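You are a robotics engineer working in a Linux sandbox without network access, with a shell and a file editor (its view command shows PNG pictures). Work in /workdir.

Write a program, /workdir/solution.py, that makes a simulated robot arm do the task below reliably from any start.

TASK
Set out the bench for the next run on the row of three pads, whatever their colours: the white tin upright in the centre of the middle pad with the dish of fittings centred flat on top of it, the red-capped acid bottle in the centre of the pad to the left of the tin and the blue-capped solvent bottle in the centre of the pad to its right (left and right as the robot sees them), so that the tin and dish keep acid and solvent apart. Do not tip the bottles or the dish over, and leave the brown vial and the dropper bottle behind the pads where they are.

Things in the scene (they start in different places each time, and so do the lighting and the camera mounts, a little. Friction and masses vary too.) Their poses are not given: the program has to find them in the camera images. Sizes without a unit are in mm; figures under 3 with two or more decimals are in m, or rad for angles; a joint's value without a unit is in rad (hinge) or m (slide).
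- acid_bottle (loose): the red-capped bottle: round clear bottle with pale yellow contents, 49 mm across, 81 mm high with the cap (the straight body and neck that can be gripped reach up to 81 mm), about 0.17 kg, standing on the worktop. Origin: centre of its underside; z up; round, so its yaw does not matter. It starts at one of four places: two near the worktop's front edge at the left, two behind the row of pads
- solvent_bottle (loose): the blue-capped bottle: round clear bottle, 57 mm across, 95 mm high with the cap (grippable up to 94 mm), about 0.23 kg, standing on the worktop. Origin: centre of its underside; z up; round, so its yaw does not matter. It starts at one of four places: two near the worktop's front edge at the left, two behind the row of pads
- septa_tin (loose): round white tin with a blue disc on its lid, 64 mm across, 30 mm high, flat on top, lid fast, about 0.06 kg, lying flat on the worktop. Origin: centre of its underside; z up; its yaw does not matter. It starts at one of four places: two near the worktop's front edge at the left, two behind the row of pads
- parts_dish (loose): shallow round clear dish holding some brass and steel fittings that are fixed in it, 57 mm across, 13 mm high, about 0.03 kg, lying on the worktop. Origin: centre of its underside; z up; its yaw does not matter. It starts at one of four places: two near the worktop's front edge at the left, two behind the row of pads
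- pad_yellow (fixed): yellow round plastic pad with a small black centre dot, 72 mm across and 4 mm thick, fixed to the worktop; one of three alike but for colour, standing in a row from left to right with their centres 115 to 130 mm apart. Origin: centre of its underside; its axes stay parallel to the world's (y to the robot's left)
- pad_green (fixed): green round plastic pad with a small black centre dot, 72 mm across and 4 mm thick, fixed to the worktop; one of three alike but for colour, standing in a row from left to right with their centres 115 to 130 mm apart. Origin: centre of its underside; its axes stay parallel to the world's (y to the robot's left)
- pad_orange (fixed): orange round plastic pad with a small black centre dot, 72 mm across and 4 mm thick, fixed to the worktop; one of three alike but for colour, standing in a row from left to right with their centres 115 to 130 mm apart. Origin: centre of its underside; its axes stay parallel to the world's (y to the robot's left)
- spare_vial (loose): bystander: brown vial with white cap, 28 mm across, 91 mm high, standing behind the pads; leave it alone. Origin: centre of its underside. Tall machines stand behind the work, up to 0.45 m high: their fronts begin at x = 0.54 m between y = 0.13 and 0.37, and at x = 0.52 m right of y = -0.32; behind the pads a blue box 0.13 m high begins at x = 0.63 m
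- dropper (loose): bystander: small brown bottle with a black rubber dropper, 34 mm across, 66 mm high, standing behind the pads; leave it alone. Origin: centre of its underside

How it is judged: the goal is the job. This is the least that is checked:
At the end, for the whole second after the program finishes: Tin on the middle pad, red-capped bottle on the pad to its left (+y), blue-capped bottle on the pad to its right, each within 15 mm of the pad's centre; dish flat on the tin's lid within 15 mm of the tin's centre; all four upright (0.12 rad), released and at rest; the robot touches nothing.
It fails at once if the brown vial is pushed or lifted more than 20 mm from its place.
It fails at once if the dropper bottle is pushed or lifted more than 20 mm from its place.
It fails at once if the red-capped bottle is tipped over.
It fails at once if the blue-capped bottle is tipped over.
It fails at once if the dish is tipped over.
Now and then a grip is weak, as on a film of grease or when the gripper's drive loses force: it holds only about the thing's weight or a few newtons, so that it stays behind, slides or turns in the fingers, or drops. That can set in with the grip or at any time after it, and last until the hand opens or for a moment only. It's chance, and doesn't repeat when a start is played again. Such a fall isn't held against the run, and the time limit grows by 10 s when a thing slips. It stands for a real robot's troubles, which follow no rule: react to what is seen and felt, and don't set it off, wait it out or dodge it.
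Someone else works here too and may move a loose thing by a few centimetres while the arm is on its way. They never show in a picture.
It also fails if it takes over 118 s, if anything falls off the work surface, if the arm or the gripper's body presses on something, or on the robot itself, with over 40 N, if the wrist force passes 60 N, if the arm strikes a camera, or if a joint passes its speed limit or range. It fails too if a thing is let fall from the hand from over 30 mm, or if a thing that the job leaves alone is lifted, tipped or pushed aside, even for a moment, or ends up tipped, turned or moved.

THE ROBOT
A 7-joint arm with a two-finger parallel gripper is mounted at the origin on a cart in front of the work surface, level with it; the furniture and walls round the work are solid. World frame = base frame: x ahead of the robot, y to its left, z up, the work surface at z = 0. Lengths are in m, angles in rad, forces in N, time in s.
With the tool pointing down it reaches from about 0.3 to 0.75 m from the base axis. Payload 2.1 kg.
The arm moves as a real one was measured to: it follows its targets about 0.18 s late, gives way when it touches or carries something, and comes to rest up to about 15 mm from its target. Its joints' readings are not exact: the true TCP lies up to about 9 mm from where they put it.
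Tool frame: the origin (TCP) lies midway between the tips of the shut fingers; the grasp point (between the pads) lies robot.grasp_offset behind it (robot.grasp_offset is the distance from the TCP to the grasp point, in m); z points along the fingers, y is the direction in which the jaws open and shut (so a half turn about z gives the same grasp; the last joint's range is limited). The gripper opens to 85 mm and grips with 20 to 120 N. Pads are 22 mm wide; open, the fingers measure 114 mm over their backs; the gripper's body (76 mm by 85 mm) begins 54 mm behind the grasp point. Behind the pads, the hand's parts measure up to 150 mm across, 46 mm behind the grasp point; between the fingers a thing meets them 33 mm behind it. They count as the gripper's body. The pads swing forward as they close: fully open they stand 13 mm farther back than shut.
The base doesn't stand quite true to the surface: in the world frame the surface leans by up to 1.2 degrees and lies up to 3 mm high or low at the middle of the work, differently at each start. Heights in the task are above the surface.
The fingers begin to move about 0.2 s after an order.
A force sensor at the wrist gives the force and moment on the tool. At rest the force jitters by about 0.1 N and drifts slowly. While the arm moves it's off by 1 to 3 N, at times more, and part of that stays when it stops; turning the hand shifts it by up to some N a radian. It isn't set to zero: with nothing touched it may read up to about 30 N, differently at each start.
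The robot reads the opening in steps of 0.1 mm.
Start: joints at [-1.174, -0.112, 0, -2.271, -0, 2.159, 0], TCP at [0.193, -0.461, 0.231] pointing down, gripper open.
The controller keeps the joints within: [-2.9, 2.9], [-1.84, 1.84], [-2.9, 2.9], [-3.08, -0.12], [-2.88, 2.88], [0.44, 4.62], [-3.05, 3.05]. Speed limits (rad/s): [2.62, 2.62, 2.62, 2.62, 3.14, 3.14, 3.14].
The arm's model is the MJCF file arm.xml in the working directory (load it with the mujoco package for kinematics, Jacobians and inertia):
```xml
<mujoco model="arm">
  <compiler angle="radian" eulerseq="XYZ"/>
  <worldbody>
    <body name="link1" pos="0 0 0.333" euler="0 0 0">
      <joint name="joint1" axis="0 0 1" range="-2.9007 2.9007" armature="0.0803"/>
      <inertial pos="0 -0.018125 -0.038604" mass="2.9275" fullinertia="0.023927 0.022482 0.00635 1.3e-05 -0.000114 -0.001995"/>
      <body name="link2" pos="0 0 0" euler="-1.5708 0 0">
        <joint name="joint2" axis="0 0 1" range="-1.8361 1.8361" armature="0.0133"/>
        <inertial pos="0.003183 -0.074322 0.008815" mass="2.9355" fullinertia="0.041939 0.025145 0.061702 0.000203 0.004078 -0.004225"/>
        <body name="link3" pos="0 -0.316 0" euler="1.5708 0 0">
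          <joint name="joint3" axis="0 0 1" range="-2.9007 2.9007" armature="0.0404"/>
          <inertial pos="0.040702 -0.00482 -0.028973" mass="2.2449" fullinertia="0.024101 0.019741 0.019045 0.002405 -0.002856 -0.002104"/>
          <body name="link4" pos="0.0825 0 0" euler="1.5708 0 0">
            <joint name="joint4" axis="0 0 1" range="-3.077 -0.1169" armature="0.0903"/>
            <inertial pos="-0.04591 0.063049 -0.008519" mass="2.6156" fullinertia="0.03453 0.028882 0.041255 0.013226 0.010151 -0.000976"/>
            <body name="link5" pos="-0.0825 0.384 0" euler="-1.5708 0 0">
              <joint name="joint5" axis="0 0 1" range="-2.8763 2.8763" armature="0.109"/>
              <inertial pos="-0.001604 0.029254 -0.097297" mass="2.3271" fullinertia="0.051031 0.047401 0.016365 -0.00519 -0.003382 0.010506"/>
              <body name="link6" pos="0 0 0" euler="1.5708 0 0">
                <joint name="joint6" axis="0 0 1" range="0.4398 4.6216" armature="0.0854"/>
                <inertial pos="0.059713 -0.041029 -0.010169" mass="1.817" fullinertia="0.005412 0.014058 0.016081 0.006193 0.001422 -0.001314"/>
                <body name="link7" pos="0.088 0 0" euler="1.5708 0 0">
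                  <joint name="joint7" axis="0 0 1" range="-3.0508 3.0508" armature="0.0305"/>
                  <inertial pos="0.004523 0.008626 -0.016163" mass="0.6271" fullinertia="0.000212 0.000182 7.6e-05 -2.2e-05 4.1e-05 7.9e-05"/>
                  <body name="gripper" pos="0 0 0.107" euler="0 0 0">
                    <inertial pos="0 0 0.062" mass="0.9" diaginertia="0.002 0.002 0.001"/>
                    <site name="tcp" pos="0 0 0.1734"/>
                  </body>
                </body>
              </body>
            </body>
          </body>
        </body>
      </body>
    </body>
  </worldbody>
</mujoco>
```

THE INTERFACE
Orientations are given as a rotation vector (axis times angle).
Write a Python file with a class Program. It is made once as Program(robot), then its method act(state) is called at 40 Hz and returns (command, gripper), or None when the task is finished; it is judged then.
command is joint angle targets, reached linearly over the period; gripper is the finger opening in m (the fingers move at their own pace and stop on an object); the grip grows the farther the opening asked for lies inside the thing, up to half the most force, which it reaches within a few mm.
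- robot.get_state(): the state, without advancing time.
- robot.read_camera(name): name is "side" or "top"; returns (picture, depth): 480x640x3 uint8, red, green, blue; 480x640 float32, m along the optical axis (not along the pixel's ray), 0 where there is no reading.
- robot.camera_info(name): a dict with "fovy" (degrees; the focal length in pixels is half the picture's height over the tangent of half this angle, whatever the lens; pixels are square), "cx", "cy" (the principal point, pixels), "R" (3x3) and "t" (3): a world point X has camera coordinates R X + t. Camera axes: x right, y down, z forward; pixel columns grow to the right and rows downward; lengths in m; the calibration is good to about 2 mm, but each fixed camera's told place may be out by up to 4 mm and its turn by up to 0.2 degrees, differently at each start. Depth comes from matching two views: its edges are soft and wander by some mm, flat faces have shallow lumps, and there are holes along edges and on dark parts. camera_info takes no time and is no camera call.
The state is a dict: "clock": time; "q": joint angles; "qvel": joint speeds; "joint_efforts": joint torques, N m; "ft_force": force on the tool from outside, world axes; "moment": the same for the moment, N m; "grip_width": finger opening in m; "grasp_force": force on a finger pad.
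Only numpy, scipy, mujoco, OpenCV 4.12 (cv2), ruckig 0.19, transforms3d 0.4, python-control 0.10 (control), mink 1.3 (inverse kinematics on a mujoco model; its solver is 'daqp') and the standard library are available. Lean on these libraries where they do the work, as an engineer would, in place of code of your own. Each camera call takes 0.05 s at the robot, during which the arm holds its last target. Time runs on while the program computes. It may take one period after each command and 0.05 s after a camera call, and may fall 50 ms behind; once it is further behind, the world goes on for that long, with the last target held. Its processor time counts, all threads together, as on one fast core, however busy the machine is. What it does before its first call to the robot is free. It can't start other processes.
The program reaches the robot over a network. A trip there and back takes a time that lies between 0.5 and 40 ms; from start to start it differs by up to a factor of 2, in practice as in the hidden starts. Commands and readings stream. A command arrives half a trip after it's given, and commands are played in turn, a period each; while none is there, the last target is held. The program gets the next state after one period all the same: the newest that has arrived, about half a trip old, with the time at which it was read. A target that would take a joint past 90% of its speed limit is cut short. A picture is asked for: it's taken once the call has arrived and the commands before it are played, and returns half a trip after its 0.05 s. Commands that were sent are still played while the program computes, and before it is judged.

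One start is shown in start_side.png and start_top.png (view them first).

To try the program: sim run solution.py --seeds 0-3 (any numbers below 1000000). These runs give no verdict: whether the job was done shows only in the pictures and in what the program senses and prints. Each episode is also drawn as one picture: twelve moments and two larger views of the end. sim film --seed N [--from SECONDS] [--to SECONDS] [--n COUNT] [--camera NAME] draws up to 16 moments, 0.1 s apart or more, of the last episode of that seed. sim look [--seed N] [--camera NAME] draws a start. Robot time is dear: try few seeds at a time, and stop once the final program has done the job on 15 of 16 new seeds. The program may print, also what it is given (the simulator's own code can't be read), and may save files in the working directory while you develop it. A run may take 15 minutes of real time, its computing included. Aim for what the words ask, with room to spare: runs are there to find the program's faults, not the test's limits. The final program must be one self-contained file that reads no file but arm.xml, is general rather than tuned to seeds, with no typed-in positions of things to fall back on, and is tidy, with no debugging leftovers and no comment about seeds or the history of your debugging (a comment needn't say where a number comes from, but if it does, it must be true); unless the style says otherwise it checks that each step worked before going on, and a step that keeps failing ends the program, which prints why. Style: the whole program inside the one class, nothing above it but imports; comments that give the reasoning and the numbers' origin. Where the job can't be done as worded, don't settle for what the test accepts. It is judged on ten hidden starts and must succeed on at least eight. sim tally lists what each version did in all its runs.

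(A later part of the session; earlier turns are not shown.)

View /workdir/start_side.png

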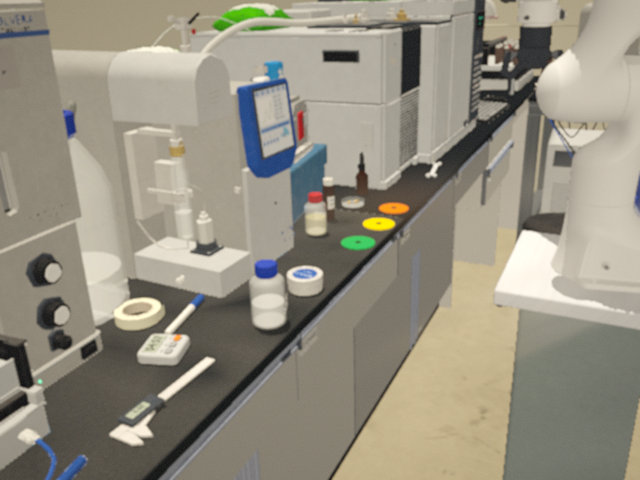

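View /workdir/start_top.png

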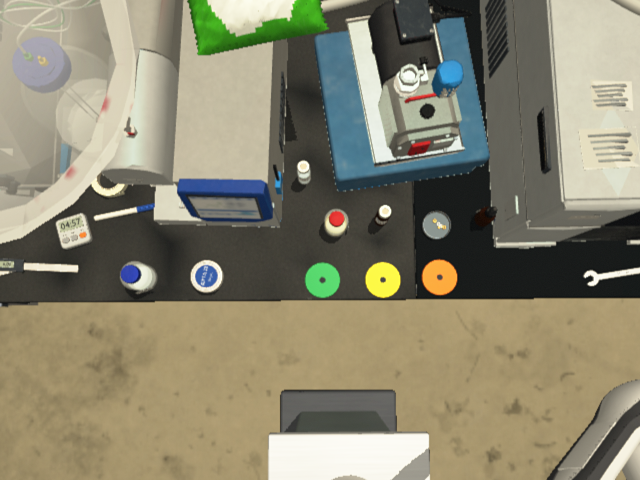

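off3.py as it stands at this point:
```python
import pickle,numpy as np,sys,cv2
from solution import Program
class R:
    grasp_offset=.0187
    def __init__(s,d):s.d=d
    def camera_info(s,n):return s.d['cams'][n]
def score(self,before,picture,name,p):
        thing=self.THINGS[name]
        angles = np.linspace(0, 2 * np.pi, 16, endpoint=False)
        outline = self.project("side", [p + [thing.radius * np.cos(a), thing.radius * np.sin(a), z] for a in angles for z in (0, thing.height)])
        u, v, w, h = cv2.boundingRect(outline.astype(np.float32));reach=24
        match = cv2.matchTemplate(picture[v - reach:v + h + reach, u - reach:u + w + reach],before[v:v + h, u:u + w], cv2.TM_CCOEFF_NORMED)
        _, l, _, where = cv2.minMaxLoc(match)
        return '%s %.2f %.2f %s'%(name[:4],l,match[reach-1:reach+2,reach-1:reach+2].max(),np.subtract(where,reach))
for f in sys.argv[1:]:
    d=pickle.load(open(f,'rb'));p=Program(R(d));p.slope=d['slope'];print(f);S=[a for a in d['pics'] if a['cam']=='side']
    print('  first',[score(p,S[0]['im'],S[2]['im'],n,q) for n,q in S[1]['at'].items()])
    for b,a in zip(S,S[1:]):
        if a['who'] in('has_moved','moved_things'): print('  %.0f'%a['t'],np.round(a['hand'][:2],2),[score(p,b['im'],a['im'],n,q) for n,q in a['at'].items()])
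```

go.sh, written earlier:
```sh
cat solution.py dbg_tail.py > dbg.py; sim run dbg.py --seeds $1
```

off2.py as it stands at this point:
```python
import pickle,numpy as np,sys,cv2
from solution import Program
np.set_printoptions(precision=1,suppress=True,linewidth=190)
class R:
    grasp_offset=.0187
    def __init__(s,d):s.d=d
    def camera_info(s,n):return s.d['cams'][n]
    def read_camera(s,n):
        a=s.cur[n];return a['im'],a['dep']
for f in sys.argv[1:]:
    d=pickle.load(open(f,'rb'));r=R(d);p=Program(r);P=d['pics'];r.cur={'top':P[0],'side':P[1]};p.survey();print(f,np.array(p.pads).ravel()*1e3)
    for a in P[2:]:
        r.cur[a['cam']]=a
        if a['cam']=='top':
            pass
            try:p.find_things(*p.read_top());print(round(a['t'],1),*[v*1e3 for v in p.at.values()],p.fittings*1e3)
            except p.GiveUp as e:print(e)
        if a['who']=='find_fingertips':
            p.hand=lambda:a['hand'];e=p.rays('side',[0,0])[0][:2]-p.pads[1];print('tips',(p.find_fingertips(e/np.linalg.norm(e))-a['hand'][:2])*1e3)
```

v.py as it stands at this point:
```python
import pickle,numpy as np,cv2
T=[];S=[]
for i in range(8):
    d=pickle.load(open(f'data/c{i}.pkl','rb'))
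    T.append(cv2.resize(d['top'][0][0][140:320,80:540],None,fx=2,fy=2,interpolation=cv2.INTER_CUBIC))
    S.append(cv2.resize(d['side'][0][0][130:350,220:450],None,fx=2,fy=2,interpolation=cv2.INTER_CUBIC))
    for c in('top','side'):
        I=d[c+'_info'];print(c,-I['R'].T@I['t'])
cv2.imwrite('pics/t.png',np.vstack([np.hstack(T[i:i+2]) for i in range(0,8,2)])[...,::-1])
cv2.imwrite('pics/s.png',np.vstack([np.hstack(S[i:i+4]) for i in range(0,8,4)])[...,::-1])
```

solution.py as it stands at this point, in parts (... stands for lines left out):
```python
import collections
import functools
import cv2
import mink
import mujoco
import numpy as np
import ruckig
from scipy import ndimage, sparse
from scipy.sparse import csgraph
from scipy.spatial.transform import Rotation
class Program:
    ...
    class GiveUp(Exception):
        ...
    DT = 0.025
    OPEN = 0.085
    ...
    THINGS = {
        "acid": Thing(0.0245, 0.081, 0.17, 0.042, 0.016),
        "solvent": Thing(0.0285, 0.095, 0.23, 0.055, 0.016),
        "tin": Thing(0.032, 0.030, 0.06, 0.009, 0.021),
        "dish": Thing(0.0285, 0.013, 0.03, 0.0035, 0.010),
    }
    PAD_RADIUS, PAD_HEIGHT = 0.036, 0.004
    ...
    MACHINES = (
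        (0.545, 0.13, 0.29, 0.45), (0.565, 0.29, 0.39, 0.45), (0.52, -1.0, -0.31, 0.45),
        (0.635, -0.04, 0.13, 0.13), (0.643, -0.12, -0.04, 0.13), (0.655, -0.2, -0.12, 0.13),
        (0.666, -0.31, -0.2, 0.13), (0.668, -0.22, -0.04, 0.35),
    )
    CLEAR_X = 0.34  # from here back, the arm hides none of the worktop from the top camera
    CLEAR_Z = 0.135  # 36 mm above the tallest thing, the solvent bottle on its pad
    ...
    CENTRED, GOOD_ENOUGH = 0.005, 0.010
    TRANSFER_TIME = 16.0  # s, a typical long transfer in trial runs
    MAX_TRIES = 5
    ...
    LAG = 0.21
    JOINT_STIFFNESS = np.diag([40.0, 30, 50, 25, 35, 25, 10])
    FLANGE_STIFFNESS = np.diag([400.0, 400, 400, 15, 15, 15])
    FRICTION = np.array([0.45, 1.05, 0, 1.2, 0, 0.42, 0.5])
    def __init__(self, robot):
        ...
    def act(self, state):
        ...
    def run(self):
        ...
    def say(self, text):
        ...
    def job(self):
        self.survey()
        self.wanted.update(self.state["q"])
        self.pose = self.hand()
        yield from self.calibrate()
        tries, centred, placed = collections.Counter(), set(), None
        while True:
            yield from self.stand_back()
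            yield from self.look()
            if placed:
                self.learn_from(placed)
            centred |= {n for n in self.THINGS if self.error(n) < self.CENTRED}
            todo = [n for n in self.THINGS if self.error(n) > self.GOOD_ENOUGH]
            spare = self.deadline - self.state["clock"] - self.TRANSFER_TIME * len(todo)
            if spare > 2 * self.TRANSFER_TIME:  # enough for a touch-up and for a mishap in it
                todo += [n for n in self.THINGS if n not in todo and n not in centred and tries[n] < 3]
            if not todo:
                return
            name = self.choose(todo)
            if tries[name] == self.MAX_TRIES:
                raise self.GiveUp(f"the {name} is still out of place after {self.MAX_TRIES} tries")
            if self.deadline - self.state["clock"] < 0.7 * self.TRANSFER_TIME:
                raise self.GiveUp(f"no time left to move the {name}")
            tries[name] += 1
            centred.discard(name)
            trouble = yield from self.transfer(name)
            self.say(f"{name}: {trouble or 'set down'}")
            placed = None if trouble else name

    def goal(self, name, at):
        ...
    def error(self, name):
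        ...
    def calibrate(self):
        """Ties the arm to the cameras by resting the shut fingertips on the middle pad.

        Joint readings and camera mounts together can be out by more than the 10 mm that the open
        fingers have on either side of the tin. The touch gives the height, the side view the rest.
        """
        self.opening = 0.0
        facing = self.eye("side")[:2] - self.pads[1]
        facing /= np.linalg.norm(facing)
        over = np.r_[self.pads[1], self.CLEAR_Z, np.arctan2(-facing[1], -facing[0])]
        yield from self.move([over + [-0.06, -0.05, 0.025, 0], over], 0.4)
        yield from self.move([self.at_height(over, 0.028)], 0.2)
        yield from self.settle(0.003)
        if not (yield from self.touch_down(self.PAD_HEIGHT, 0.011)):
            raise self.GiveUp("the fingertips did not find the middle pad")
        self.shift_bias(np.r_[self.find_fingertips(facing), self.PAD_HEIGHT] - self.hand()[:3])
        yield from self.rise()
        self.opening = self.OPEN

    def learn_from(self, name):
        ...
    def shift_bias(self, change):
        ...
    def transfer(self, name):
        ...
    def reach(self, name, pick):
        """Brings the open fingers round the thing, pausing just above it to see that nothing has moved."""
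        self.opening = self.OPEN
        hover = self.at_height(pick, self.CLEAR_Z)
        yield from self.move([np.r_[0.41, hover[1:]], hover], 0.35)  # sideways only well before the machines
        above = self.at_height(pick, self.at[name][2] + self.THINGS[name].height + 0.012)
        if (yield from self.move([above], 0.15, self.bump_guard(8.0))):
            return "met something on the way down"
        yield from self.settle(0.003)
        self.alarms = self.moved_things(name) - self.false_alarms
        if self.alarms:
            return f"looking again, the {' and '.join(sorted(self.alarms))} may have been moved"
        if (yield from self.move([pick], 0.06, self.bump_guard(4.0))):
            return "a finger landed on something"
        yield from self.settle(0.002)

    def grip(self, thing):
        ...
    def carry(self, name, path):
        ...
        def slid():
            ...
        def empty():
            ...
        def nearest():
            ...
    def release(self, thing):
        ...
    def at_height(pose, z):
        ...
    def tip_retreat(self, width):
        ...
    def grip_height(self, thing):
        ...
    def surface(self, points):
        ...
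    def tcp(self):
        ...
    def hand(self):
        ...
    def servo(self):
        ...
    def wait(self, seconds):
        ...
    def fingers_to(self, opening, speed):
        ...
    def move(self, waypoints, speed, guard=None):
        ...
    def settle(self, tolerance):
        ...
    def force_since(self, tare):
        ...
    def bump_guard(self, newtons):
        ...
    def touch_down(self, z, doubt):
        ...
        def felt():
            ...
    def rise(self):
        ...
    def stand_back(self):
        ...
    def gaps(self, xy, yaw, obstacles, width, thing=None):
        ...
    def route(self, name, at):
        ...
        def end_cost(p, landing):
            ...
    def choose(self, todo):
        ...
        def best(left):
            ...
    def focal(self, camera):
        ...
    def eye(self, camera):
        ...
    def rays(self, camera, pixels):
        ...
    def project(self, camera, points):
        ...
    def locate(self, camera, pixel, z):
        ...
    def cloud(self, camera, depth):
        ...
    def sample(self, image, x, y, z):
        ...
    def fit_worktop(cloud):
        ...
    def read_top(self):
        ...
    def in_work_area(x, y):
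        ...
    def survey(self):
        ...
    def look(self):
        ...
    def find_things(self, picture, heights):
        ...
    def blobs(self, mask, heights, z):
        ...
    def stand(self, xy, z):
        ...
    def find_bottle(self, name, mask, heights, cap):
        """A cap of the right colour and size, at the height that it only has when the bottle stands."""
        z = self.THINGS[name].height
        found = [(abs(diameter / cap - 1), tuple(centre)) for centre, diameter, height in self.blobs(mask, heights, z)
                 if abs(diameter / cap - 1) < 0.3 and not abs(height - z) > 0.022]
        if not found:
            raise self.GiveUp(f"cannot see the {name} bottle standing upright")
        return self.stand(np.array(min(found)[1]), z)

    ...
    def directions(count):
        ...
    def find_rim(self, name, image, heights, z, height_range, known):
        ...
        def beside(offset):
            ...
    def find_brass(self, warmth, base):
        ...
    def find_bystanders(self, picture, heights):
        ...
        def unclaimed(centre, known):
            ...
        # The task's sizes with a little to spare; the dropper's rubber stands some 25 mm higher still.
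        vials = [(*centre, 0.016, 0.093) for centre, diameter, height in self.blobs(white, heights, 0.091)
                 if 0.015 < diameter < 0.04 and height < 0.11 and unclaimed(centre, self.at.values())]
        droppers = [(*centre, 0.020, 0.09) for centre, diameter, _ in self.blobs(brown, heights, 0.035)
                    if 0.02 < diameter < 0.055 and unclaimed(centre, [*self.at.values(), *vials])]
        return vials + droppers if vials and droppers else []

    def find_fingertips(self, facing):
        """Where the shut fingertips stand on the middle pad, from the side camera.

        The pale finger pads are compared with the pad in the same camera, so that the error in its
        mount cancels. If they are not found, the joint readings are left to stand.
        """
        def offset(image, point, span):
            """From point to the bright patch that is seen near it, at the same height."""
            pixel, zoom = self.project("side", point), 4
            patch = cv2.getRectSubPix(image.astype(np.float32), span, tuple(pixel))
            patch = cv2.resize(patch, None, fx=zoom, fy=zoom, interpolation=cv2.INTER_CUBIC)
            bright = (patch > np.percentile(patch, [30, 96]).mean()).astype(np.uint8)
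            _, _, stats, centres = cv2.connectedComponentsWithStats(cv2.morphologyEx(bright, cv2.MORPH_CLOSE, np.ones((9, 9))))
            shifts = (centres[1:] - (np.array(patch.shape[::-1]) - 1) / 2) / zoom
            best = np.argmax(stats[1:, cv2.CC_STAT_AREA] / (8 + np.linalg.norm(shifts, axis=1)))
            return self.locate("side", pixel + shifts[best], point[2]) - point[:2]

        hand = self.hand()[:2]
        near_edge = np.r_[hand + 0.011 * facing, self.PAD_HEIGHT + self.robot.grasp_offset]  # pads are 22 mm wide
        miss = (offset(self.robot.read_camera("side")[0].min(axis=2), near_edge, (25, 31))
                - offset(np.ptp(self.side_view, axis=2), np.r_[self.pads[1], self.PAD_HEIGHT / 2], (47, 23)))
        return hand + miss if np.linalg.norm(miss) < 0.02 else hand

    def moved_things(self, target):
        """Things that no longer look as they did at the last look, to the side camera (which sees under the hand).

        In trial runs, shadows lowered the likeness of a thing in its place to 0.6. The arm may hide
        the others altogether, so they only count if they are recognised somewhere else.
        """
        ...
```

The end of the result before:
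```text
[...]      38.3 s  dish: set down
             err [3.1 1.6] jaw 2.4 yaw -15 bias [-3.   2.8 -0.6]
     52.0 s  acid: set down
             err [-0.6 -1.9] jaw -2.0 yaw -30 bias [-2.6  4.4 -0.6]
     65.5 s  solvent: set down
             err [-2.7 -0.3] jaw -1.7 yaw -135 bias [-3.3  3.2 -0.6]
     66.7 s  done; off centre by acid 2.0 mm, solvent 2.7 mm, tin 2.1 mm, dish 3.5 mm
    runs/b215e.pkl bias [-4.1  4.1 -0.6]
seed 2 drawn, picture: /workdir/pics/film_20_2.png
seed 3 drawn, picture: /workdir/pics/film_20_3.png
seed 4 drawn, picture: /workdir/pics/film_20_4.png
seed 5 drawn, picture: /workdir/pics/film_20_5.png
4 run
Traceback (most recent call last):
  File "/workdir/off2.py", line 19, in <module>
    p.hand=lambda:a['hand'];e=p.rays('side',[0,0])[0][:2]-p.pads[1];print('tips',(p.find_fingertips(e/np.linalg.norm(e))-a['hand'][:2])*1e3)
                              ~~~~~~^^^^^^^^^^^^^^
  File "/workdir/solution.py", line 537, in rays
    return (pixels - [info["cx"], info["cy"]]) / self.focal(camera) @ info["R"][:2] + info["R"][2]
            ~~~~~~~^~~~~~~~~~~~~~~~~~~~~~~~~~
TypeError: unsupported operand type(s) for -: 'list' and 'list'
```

```bash
cd /workdir; python3 - <<'E'
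s=open('solution.py').read()
s=s.replace("""            tries[name] += 1
            centred.discard(name)
            trouble = yield from self.transfer(name)
""","""            centred.discard(name)
            trouble = yield from self.transfer(name)
            if not self.alarms:  # breaking off to look again is not a try
                tries[name] += 1
""")
s=s.replace("""        z = self.THINGS[name].height
        found""","""        z = self.THINGS[name].height - 0.007  # the cap's side shows too, so take the middle of its height
        found""").replace("not abs(height - z) > 0.022]","not abs(height - self.THINGS[name].height) > 0.022]")
s=s.replace("""        return hand + miss if np""","""        miss += 0.0025 * facing  # trial placements showed the reading this much too far from the camera
        return hand + miss if np""")
open('solution.py','w').write(s)
E
sed -i "s/p.rays('side',\[0,0\])\[0\]/p.eye('side')/" off2.py; python3 off3.py runs/b49d3.pkl; sh go.sh 6-11
```

View /workdir/pics/film_20_2.png

```text
runs/b49d3.pkl
  first ['acid 1.00 1.00 [0 0]', 'solv 1.00 1.00 [0 0]', 'tin 1.00 1.00 [0 0]', 'dish 1.00 1.00 [0 0]']
  12 [ 0.56 -0.18] ['acid 1.00 1.00 [0 0]', 'solv 1.00 1.00 [0 0]', 'tin 0.63 0.63 [0 1]', 'dish 1.00 1.00 [0 0]']
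  26 [0.47 0.39] ['acid 0.93 0.56 [0 6]', 'solv 0.96 0.96 [0 0]', 'tin 1.00 1.00 [0 0]', 'dish 1.00 1.00 [0 0]']
  31 [0.47 0.39] ['acid 0.96 0.96 [0 0]', 'solv 0.97 0.97 [0 0]', 'tin 0.45 0.45 [0 0]', 'dish 0.88 0.68 [-6  0]']
  35 [0.47 0.39] ['acid 0.96 0.96 [0 0]', 'solv 0.97 0.97 [0 0]', 'tin 0.39 0.39 [0 0]', 'dish 0.87 0.80 [-4  0]']
  55 [0.46 0.31] ['acid 0.96 0.96 [0 0]', 'solv 1.00 1.00 [0 0]', 'tin 1.00 1.00 [0 0]', 'dish 0.60 0.59 [ -8 -22]']
  68 [0.57 0.02] ['acid 0.91 0.91 [0 0]', 'solv 0.82 0.82 [0 0]', 'tin 0.86 0.86 [0 0]', 'dish 0.97 0.97 [0 0]']
seed 6: ran (80.73 s, 0.76 s of it while the program computed)
  peaks (forces smoothed over 0.04 s; joint_speed as a share of its limit): {'wrist_N': 8.11, 'joint_speed': 0.51}
  printed:
     24.4 s  solvent: set down
             err [ 8.4 -2.6] jaw 4.1 yaw -45 bias [-0.4  0.1 -4.9]
     39.1 s  acid: set down
             err [ 0.7 -2.9] jaw -1.5 yaw -45 bias [ 1.7  2.1 -4.9]
     51.0 s  solvent: set down
             err [0.8 0.4] jaw 0.8 yaw -90 bias [ 0.9  1.4 -4.9]
     64.2 s  tin: set down
             err [-3.5  1.1] jaw -3.3 yaw -135 bias [ 1.5  1.4 -4.9]
     78.0 s  dish: set down
             err [ 0.9 -1. ] jaw -0.8 yaw -15 bias [-0.1  3.  -4.9]
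     79.2 s  done; off centre by acid 3.0 mm, solvent 0.9 mm, tin 3.7 mm, dish 1.4 mm
    runs/6ec8f.pkl bias [-0.3  2.5 -4.9]
seed 7: ran (88.08 s, 1.0 s of it while the program computed)
  peaks (forces smoothed over 0.04 s; joint_speed as a share of its limit): {'wrist_N': 8.23, 'joint_speed': 0.45}
  printed:
     22.0 s  solvent: set down
             err [ 3.2 -3.2] jaw 0.0 yaw -45 bias [-0.3  4.  -2.1]
     28.6 s  tin: looking again, the tin may have been moved
     42.9 s  tin: set down
             err [ 2.2 -0.5] jaw 1.2 yaw -45 bias [-0.3  4.  -2.1]
     58.9 s  dish: set down
             err [ 0.8 -2. ] jaw -0.8 yaw -45 bias [ 0.3  4.6 -2.1]
     73.5 s  acid: set down
             err [-3.8 -3.4] jaw -0.3 yaw -135 bias [-0.1  4.2 -2.1]
     85.3 s  acid: set down
             err [-0.5 -0.1] jaw -0.5 yaw -90 bias [-0.3  4.3 -2.1]
     86.5 s  done; off centre by acid 0.5 mm, solvent 4.5 mm, tin 2.3 mm, dish 2.2 mm
    runs/7df2f.pkl bias [-0.7  4.3 -2.1]
seed 8: ran (81.49 s, 0.82 s of it while the program computed)
  peaks (forces smoothed over 0.04 s; joint_speed as a share of its limit): {'wrist_N': 8.05, 'joint_speed': 0.47}; upsets: ['acid_bottle was moved 16 mm at 4.3 s']
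  printed:
     22.4 s  solvent: set down
             err [5.6 0.4] jaw 4.3 yaw -45 bias [-4.   1.1 -2.3]
     34.0 s  solvent: set down
             err [ 0.4 -0.2] jaw 0.4 yaw -90 bias [-1.9  3.2 -2.3]
     50.0 s  tin: set down
             err [-0.3 -1.3] jaw -1.1 yaw -45 bias [-1.6  3.2 -2.3]
     63.2 s  dish: set down
             err [ 2.4 -1. ] jaw 0.4 yaw -30 bias [-2.2  2.7 -2.3]
     78.8 s  acid: set down
             err [-3.5 -1.8] jaw -1.2 yaw -135 bias [-2.   2.9 -2.3]
     80.0 s  done; off centre by acid 3.9 mm, solvent 0.4 mm, tin 1.3 mm, dish 2.7 mm
    runs/ae65f.pkl bias [-2.6  3.5 -2.3]
seed 9: ran (83.0 s, 1.02 s of it while the program computed)
  peaks (forces smoothed over 0.04 s; joint_speed as a share of its limit): {'wrist_N': 7.49, 'joint_speed': 0.52}; upsets: ['acid_bottle was moved 22 mm at 2.2 s']
  printed:
     23.2 s  solvent: set down
             err [5.9 1.3] jaw 4.1 yaw -30 bias [ 2.7  4.4 -2.3]
     37.2 s  tin: set down
             err [ 0.6 -1.8] jaw -1.3 yaw -30 bias [ 4.1  6.8 -2.3]
     53.4 s  dish: set down
             err [ 1.3 -2.9] jaw -1.9 yaw -30 bias [ 3.7  6.1 -2.3]
     64.8 s  solvent: set down
             err [1.7 0.4] jaw 0.8 yaw -15 bias [ 3.   5.  -2.3]
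     80.2 s  acid: set down
             err [-1.6 -2.1] jaw 0.4 yaw -135 bias [ 3.2  5.5 -2.3]
     81.4 s  done; off centre by acid 2.6 mm, solvent 1.8 mm, tin 2.1 mm, dish 3.1 mm
    runs/b915c.pkl bias [ 3.4  5.3 -2.3]
seed 10: ran (80.64 s, 0.95 s of it while the program computed)
  peaks (forces smoothed over 0.04 s; joint_speed as a share of its limit): {'wrist_N': 7.77, 'joint_speed': 0.52}
  printed:
     23.4 s  solvent: set down
             err [7.5 2.5] jaw 5.9 yaw -30 bias [ 0.   0.  -3.5]
     39.5 s  acid: set down
             err [ 0.1 -2.3] jaw -1.6 yaw -45 bias [ 2.1  3.6 -3.5]
     51.1 s  solvent: set down
             err [-1.7 -0.1] jaw -1.7 yaw -90 bias [ 1.3  2.8 -3.5]
     64.2 s  tin: set down
             err [-3.8  2.6] jaw -4.5 yaw -135 bias [ 0.1  2.8 -3.5]
     77.9 s  dish: set down
             err [ 2.3 -0.1] jaw 1.0 yaw -30 bias [-2.2  5.  -3.5]
     79.1 s  done; off centre by acid 2.3 mm, solvent 1.6 mm, tin 4.5 mm, dish 2.3 mm
    runs/91ea0.pkl bias [-1.8  5.7 -3.5]
seed 11: ran (80.23 s, 0.74 s of it while the program computed)
  peaks (forces smoothed over 0.04 s; joint_speed as a share of its limit): {'wrist_N': 8.03, 'joint_speed': 0.48}
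  printed:
     21.7 s  acid: set down
             err [2.9 1. ] jaw 2.7 yaw -45 bias [-8.1 -1.   0.3]
     39.5 s  solvent: set down
             err [0.2 3.4] jaw -1.6 yaw -120 bias [-6.7  0.4  0.3]
     52.4 s  tin: set down
             err [-3.3  1.1] jaw -3.1 yaw -135 bias [-7.7  0.9  0.3]
     66.0 s  dish: set down
             err [ 6.1 -2.1] jaw 1.2 yaw -30 bias [-9.2  2.5  0.3]
     77.5 s  dish: set down
             err [ 1.8 -0.5] jaw 1.8 yaw -90 bias [-8.8  3.2  0.3]
     78.7 s  done; off centre by acid 3.0 mm, solvent 3.5 mm, tin 3.2 mm, dish 1.8 mm
    runs/9aa12.pkl bias [-7.6  3.2  0.3]
seed 6 drawn, picture: /workdir/pics/film_26_6.png
seed 7 drawn, picture: /workdir/pics/film_26_7.png
seed 8 drawn, picture: /workdir/pics/film_26_8.png
seed 9 drawn, picture: /workdir/pics/film_26_9.png
seed 10 drawn, picture: /workdir/pics/film_26_10.png
seed 11 drawn, picture: /workdir/pics/film_26_11.png
6 run
```

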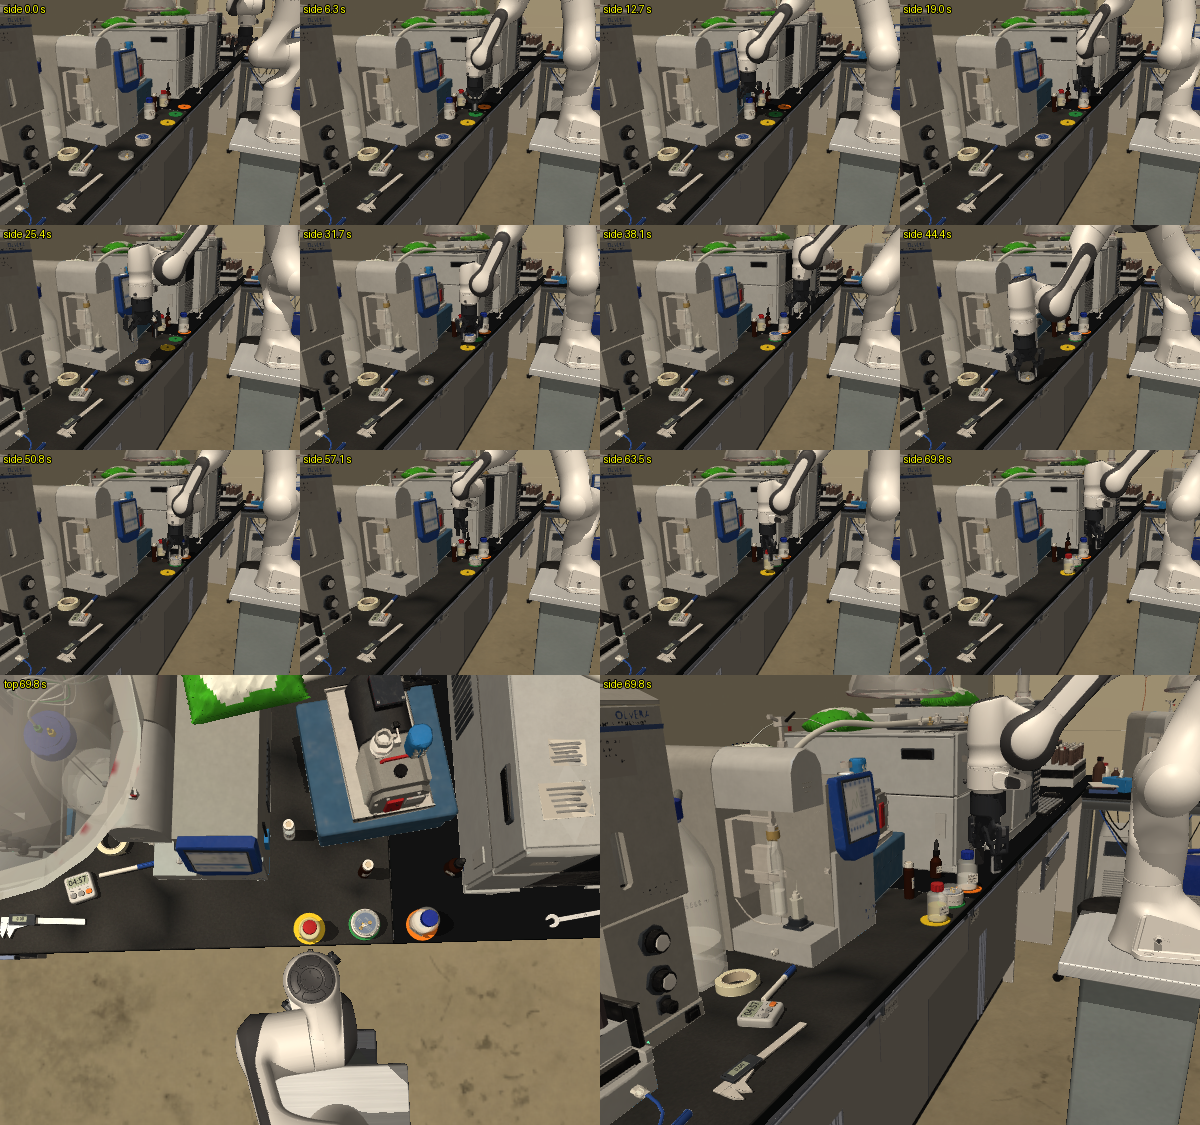

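```bash
cd /workdir; cat > an.py <<'E'
import pickle,numpy as np,glob
from solution import Program
np.set_printoptions(precision=1,suppress=True,linewidth=190)
class R:
    grasp_offset=.0187
    def __init__(s,d):s.d=d
    def camera_info(s,n):return s.d['cams'][n]
    def read_camera(s,n):
        a=s.cur[n];return a['im'],a['dep']
rows=[]
for f in glob.glob('runs/*')+glob.glob('old/*'):
    d=pickle.load(open(f,'rb'));r=R(d);p=Program(r);P=d['pics'];r.cur={'top':P[0],'side':P[1]};p.survey()
    L=d['log'];t=np.array([l[0]['clock'] for l in L]);F=np.array([l[0]['grasp_force'] for l in L]);X=np.array([l[2] for l in L]);W=np.array([l[0]['grip_width'] for l in L])
    prev=None
    for a in P[2:]:
        if a['cam']!='top':continue
        r.cur['top']=a;p.find_things(*p.read_top())
        if prev:
            k=np.where((t>prev[0])&(t<a['t'])&(F>30))[0]
            if len(k)>100:
                h0,h1=X[k[0]-3],X[k[-1]];n=min(p.at,key=lambda n:abs(W[k[-20]]+.003-2*p.THINGS[n].radius)*5+np.linalg.norm(prev[1][n][:2]-h0[:2]))
                ax=lambda h:np.array([[np.cos(h[3]),np.sin(h[3])],[-np.sin(h[3]),np.cos(h[3])]])
                e0=ax(h0)@(prev[1][n][:2]-h0[:2]);e1=ax(h1)@(p.at[n][:2]-h1[:2]);s=prev[1][n]
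                src='A' if s[1]>.35 else 'B' if s[1]>.2 else 'pad' if s[0]<.5 else 'C' if s[1]>-.08 else 'D'
                kk=k[-90:-5]
                rows.append((src,n,int(np.degrees(h0[3])),int(np.degrees(h1[3])),round((e1[0]-e0[0])*1e3,1),round(e1[1]*1e3,1),round(np.ptp(W[kk])*1e3,1),f))
        prev=(a['t'],dict(p.at))
for r in sorted(rows):print(*r)
E
python3 an.py
```

```text
A acid -44 -44 2.5 -1.9 0.0 runs/91ea0.pkl
A dish -44 -45 -0.0 -1.1 0.0 runs/c64a9.pkl
A dish -44 -45 0.8 -1.7 0.0 old/c64a9.pkl
A dish -44 -45 1.9 -1.7 0.0 runs/7df2f.pkl
A dish -29 -30 1.8 -2.8 0.0 runs/b915c.pkl
A solvent -105 -119 -1.9 -1.4 0.0 runs/9aa12.pkl
A solvent -60 -44 2.4 4.5 0.0 runs/b49d3.pkl
A solvent -45 -44 3.8 5.1 0.0 old/a7995.pkl
A solvent -44 -44 7.8 3.2 0.0 runs/6ec8f.pkl
A solvent -29 -30 3.6 3.9 0.0 runs/b20e9.pkl
A solvent -29 -29 5.1 1.6 0.0 old/b49d3.pkl
A tin -44 -45 0.3 0.8 0.0 old/bb18a.pkl
A tin -44 -45 0.6 -1.7 0.0 runs/ae65f.pkl
A tin -44 -30 -0.8 1.7 0.0 runs/b215e.pkl
B acid -120 -119 -0.7 -1.2 0.0 old/b49d3.pkl
B acid -45 -45 1.5 2.2 0.0 runs/9aa12.pkl
B acid -44 -45 3.0 -2.1 0.0 runs/6ec8f.pkl
B acid -29 -30 1.3 -1.7 0.0 runs/b215e.pkl
B acid -29 -30 1.9 -1.9 0.0 runs/b49d3.pkl
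B acid -29 -30 2.1 0.1 0.0 old/bb18a.pkl
B dish -44 -45 -0.0 -2.0 0.1 runs/b20e9.pkl
B solvent -45 -44 3.7 3.4 0.0 runs/ae65f.pkl
B solvent -45 -29 4.0 3.3 0.0 runs/b915c.pkl
B solvent -45 -29 4.7 4.9 0.0 runs/91ea0.pkl
B tin -45 -44 1.3 0.2 0.0 runs/7df2f.pkl
B tin -44 -45 0.2 -0.3 0.0 runs/c64a9.pkl
B tin -29 -30 1.0 0.3 0.0 old/a7995.pkl
B tin -29 -30 1.2 1.1 0.0 old/c64a9.pkl
C dish -135 -135 -0.3 -5.5 0.0 old/a7995.pkl
C dish -30 -30 1.1 1.4 0.0 runs/91ea0.pkl
C dish -29 -30 0.3 2.5 0.0 old/bb18a.pkl
C dish -29 -30 1.3 0.5 0.0 runs/b49d3.pkl
C dish -29 -29 4.9 1.5 0.0 runs/9aa12.pkl
C dish -15 -30 2.2 -0.2 0.0 runs/ae65f.pkl
C dish -14 -14 -0.0 -0.4 0.0 runs/6ec8f.pkl
C dish -14 -14 0.9 2.6 0.0 runs/b215e.pkl
C dish -14 -14 1.3 2.3 0.0 old/b49d3.pkl
C solvent -30 -30 1.9 2.8 0.0 runs/c64a9.pkl
C solvent -30 -30 2.0 2.7 0.0 old/c64a9.pkl
C solvent -15 -45 3.2 0.5 0.0 runs/7df2f.pkl
C tin -30 -29 0.5 -1.7 0.0 runs/b20e9.pkl
C tin -29 -30 0.8 -1.0 0.0 runs/b915c.pkl
D acid -134 -135 3.5 -2.6 0.0 runs/c64a9.pkl
D acid -134 -135 3.5 -1.7 0.0 runs/ae65f.pkl
D acid -134 -135 4.1 -0.7 0.0 runs/7df2f.pkl
D acid -134 -134 3.1 -0.3 0.0 runs/b915c.pkl
D acid -29 -29 -2.5 -0.2 0.0 runs/b20e9.pkl
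D acid 30 15 -3.9 -0.6 0.0 old/a7995.pkl
D solvent -135 -135 1.9 -0.2 0.0 runs/b215e.pkl
D solvent -29 -30 -2.1 -0.9 0.0 old/bb18a.pkl
D tin -135 -135 2.7 -5.2 0.0 old/b49d3.pkl
D tin -134 -134 2.1 -4.7 0.0 runs/91ea0.pkl
D tin -134 -134 2.6 -3.9 0.0 runs/9aa12.pkl
D tin -134 -134 2.8 -3.6 0.0 runs/6ec8f.pkl
D tin -120 -119 2.8 -4.5 0.0 runs/b49d3.pkl
pad acid -89 -89 -0.2 -2.0 0.0 runs/7df2f.pkl
pad dish -90 -89 -0.1 2.1 0.0 runs/9aa12.pkl
pad dish -89 -90 0.3 -2.3 0.0 old/a7995.pkl
pad solvent -90 -90 0.1 -0.5 0.0 runs/ae65f.pkl
pad solvent -89 -90 -0.3 -1.9 0.0 runs/91ea0.pkl
pad solvent -89 -89 -0.3 0.9 0.0 runs/6ec8f.pkl
pad solvent -59 -60 -0.2 -1.6 0.0 old/a7995.pkl
pad solvent -44 -45 0.2 -0.8 0.1 runs/b20e9.pkl
pad solvent -14 -14 0.2 1.0 0.0 runs/b915c.pkl
pad tin -89 -89 -0.2 0.1 0.0 old/b49d3.pkl
```

```bash
cd /workdir; python3 - <<'E'
s=open('solution.py').read()
s=s.replace("z = self.THINGS[name].height - 0.007  # the cap's side shows too, so take the middle of its height","z = self.THINGS[name].height").replace("not abs(height - self.THINGS[name].height) > 0.022]","not abs(height - z) > 0.022]")
open('solution.py','w').write(s)
E
python3 off3.py runs/7df2f.pkl; cat > v7.py <<'E'
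import pickle,numpy as np,cv2,glob
from solution import Program
class R:
    def __init__(s,d):s.d=d
    def camera_info(s,n):return s.d['cams'][n]
T=[]
for f in sorted(glob.glob('runs/*')):
    d=pickle.load(open(f,'rb'));p=Program(R(d));p.slope=d['slope'];a=[x for x in d['pics'] if x['who']=='find_fingertips'][0]
    u,v=p.project('side',np.r_[d['pads'][1],.022]).round().astype(int);im=cv2.resize(a['im'][v-22:v+22,u-22:u+22],(352,352),interpolation=cv2.INTER_CUBIC)
    cv2.rectangle(im,(76,52),(276,300),(255,0,255));cv2.putText(im,f,(5,20),0,.6,(0,255,255));T.append(im)
d=pickle.load(open('runs/7df2f.pkl','rb'));S=[x for x in d['pics'] if x['cam']=='side'];k=[i for i,x in enumerate(S) if x['who']=='moved_things'][1]
for x in S[k-1:k+1]:T.append(cv2.resize(x['im'][230:340,250:360],(352,352),interpolation=cv2.INTER_CUBIC))
cv2.imwrite('pics/t.png',np.vstack([np.hstack(T[i:i+4]) for i in (0,4,8)])[...,::-1])
E
python3 v7.py
```

View /workdir/pics/t.png

```text
runs/7df2f.pkl
  first ['acid 1.00 1.00 [0 0]', 'solv 1.00 1.00 [0 0]', 'tin 1.00 1.00 [0 0]', 'dish 1.00 1.00 [0 0]']
  12 [0.57 0.03] ['acid 1.00 1.00 [0 0]', 'solv 0.98 0.98 [0 0]', 'tin 1.00 1.00 [0 0]', 'dish 1.00 1.00 [0 0]']
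  27 [0.47 0.29] ['acid 1.00 1.00 [0 0]', 'solv 1.00 1.00 [0 0]', 'tin 0.55 0.48 [ 0 12]', 'dish 1.00 1.00 [0 0]']
  33 [0.47 0.29] ['acid 0.49 0.49 [-1 -1]', 'solv 0.43 0.43 [0 0]', 'tin 0.55 0.49 [ 1 12]', 'dish 1.00 1.00 [0 0]']
  48 [0.46 0.4 ] ['acid 1.00 1.00 [0 0]', 'solv 1.00 1.00 [0 0]', 'tin 1.00 1.00 [0 0]', 'dish 0.94 0.94 [0 0]']
  64 [ 0.57 -0.18] ['acid 0.96 0.96 [0 0]', 'solv 1.00 1.00 [0 0]', 'tin 0.94 0.94 [0 0]', 'dish 0.97 0.97 [0 0]']
  78 [0.46 0.03] ['acid 0.94 0.94 [0 0]', 'solv 0.82 0.82 [1 0]', 'tin 1.00 1.00 [0 0]', 'dish 1.00 1.00 [0 0]']
```

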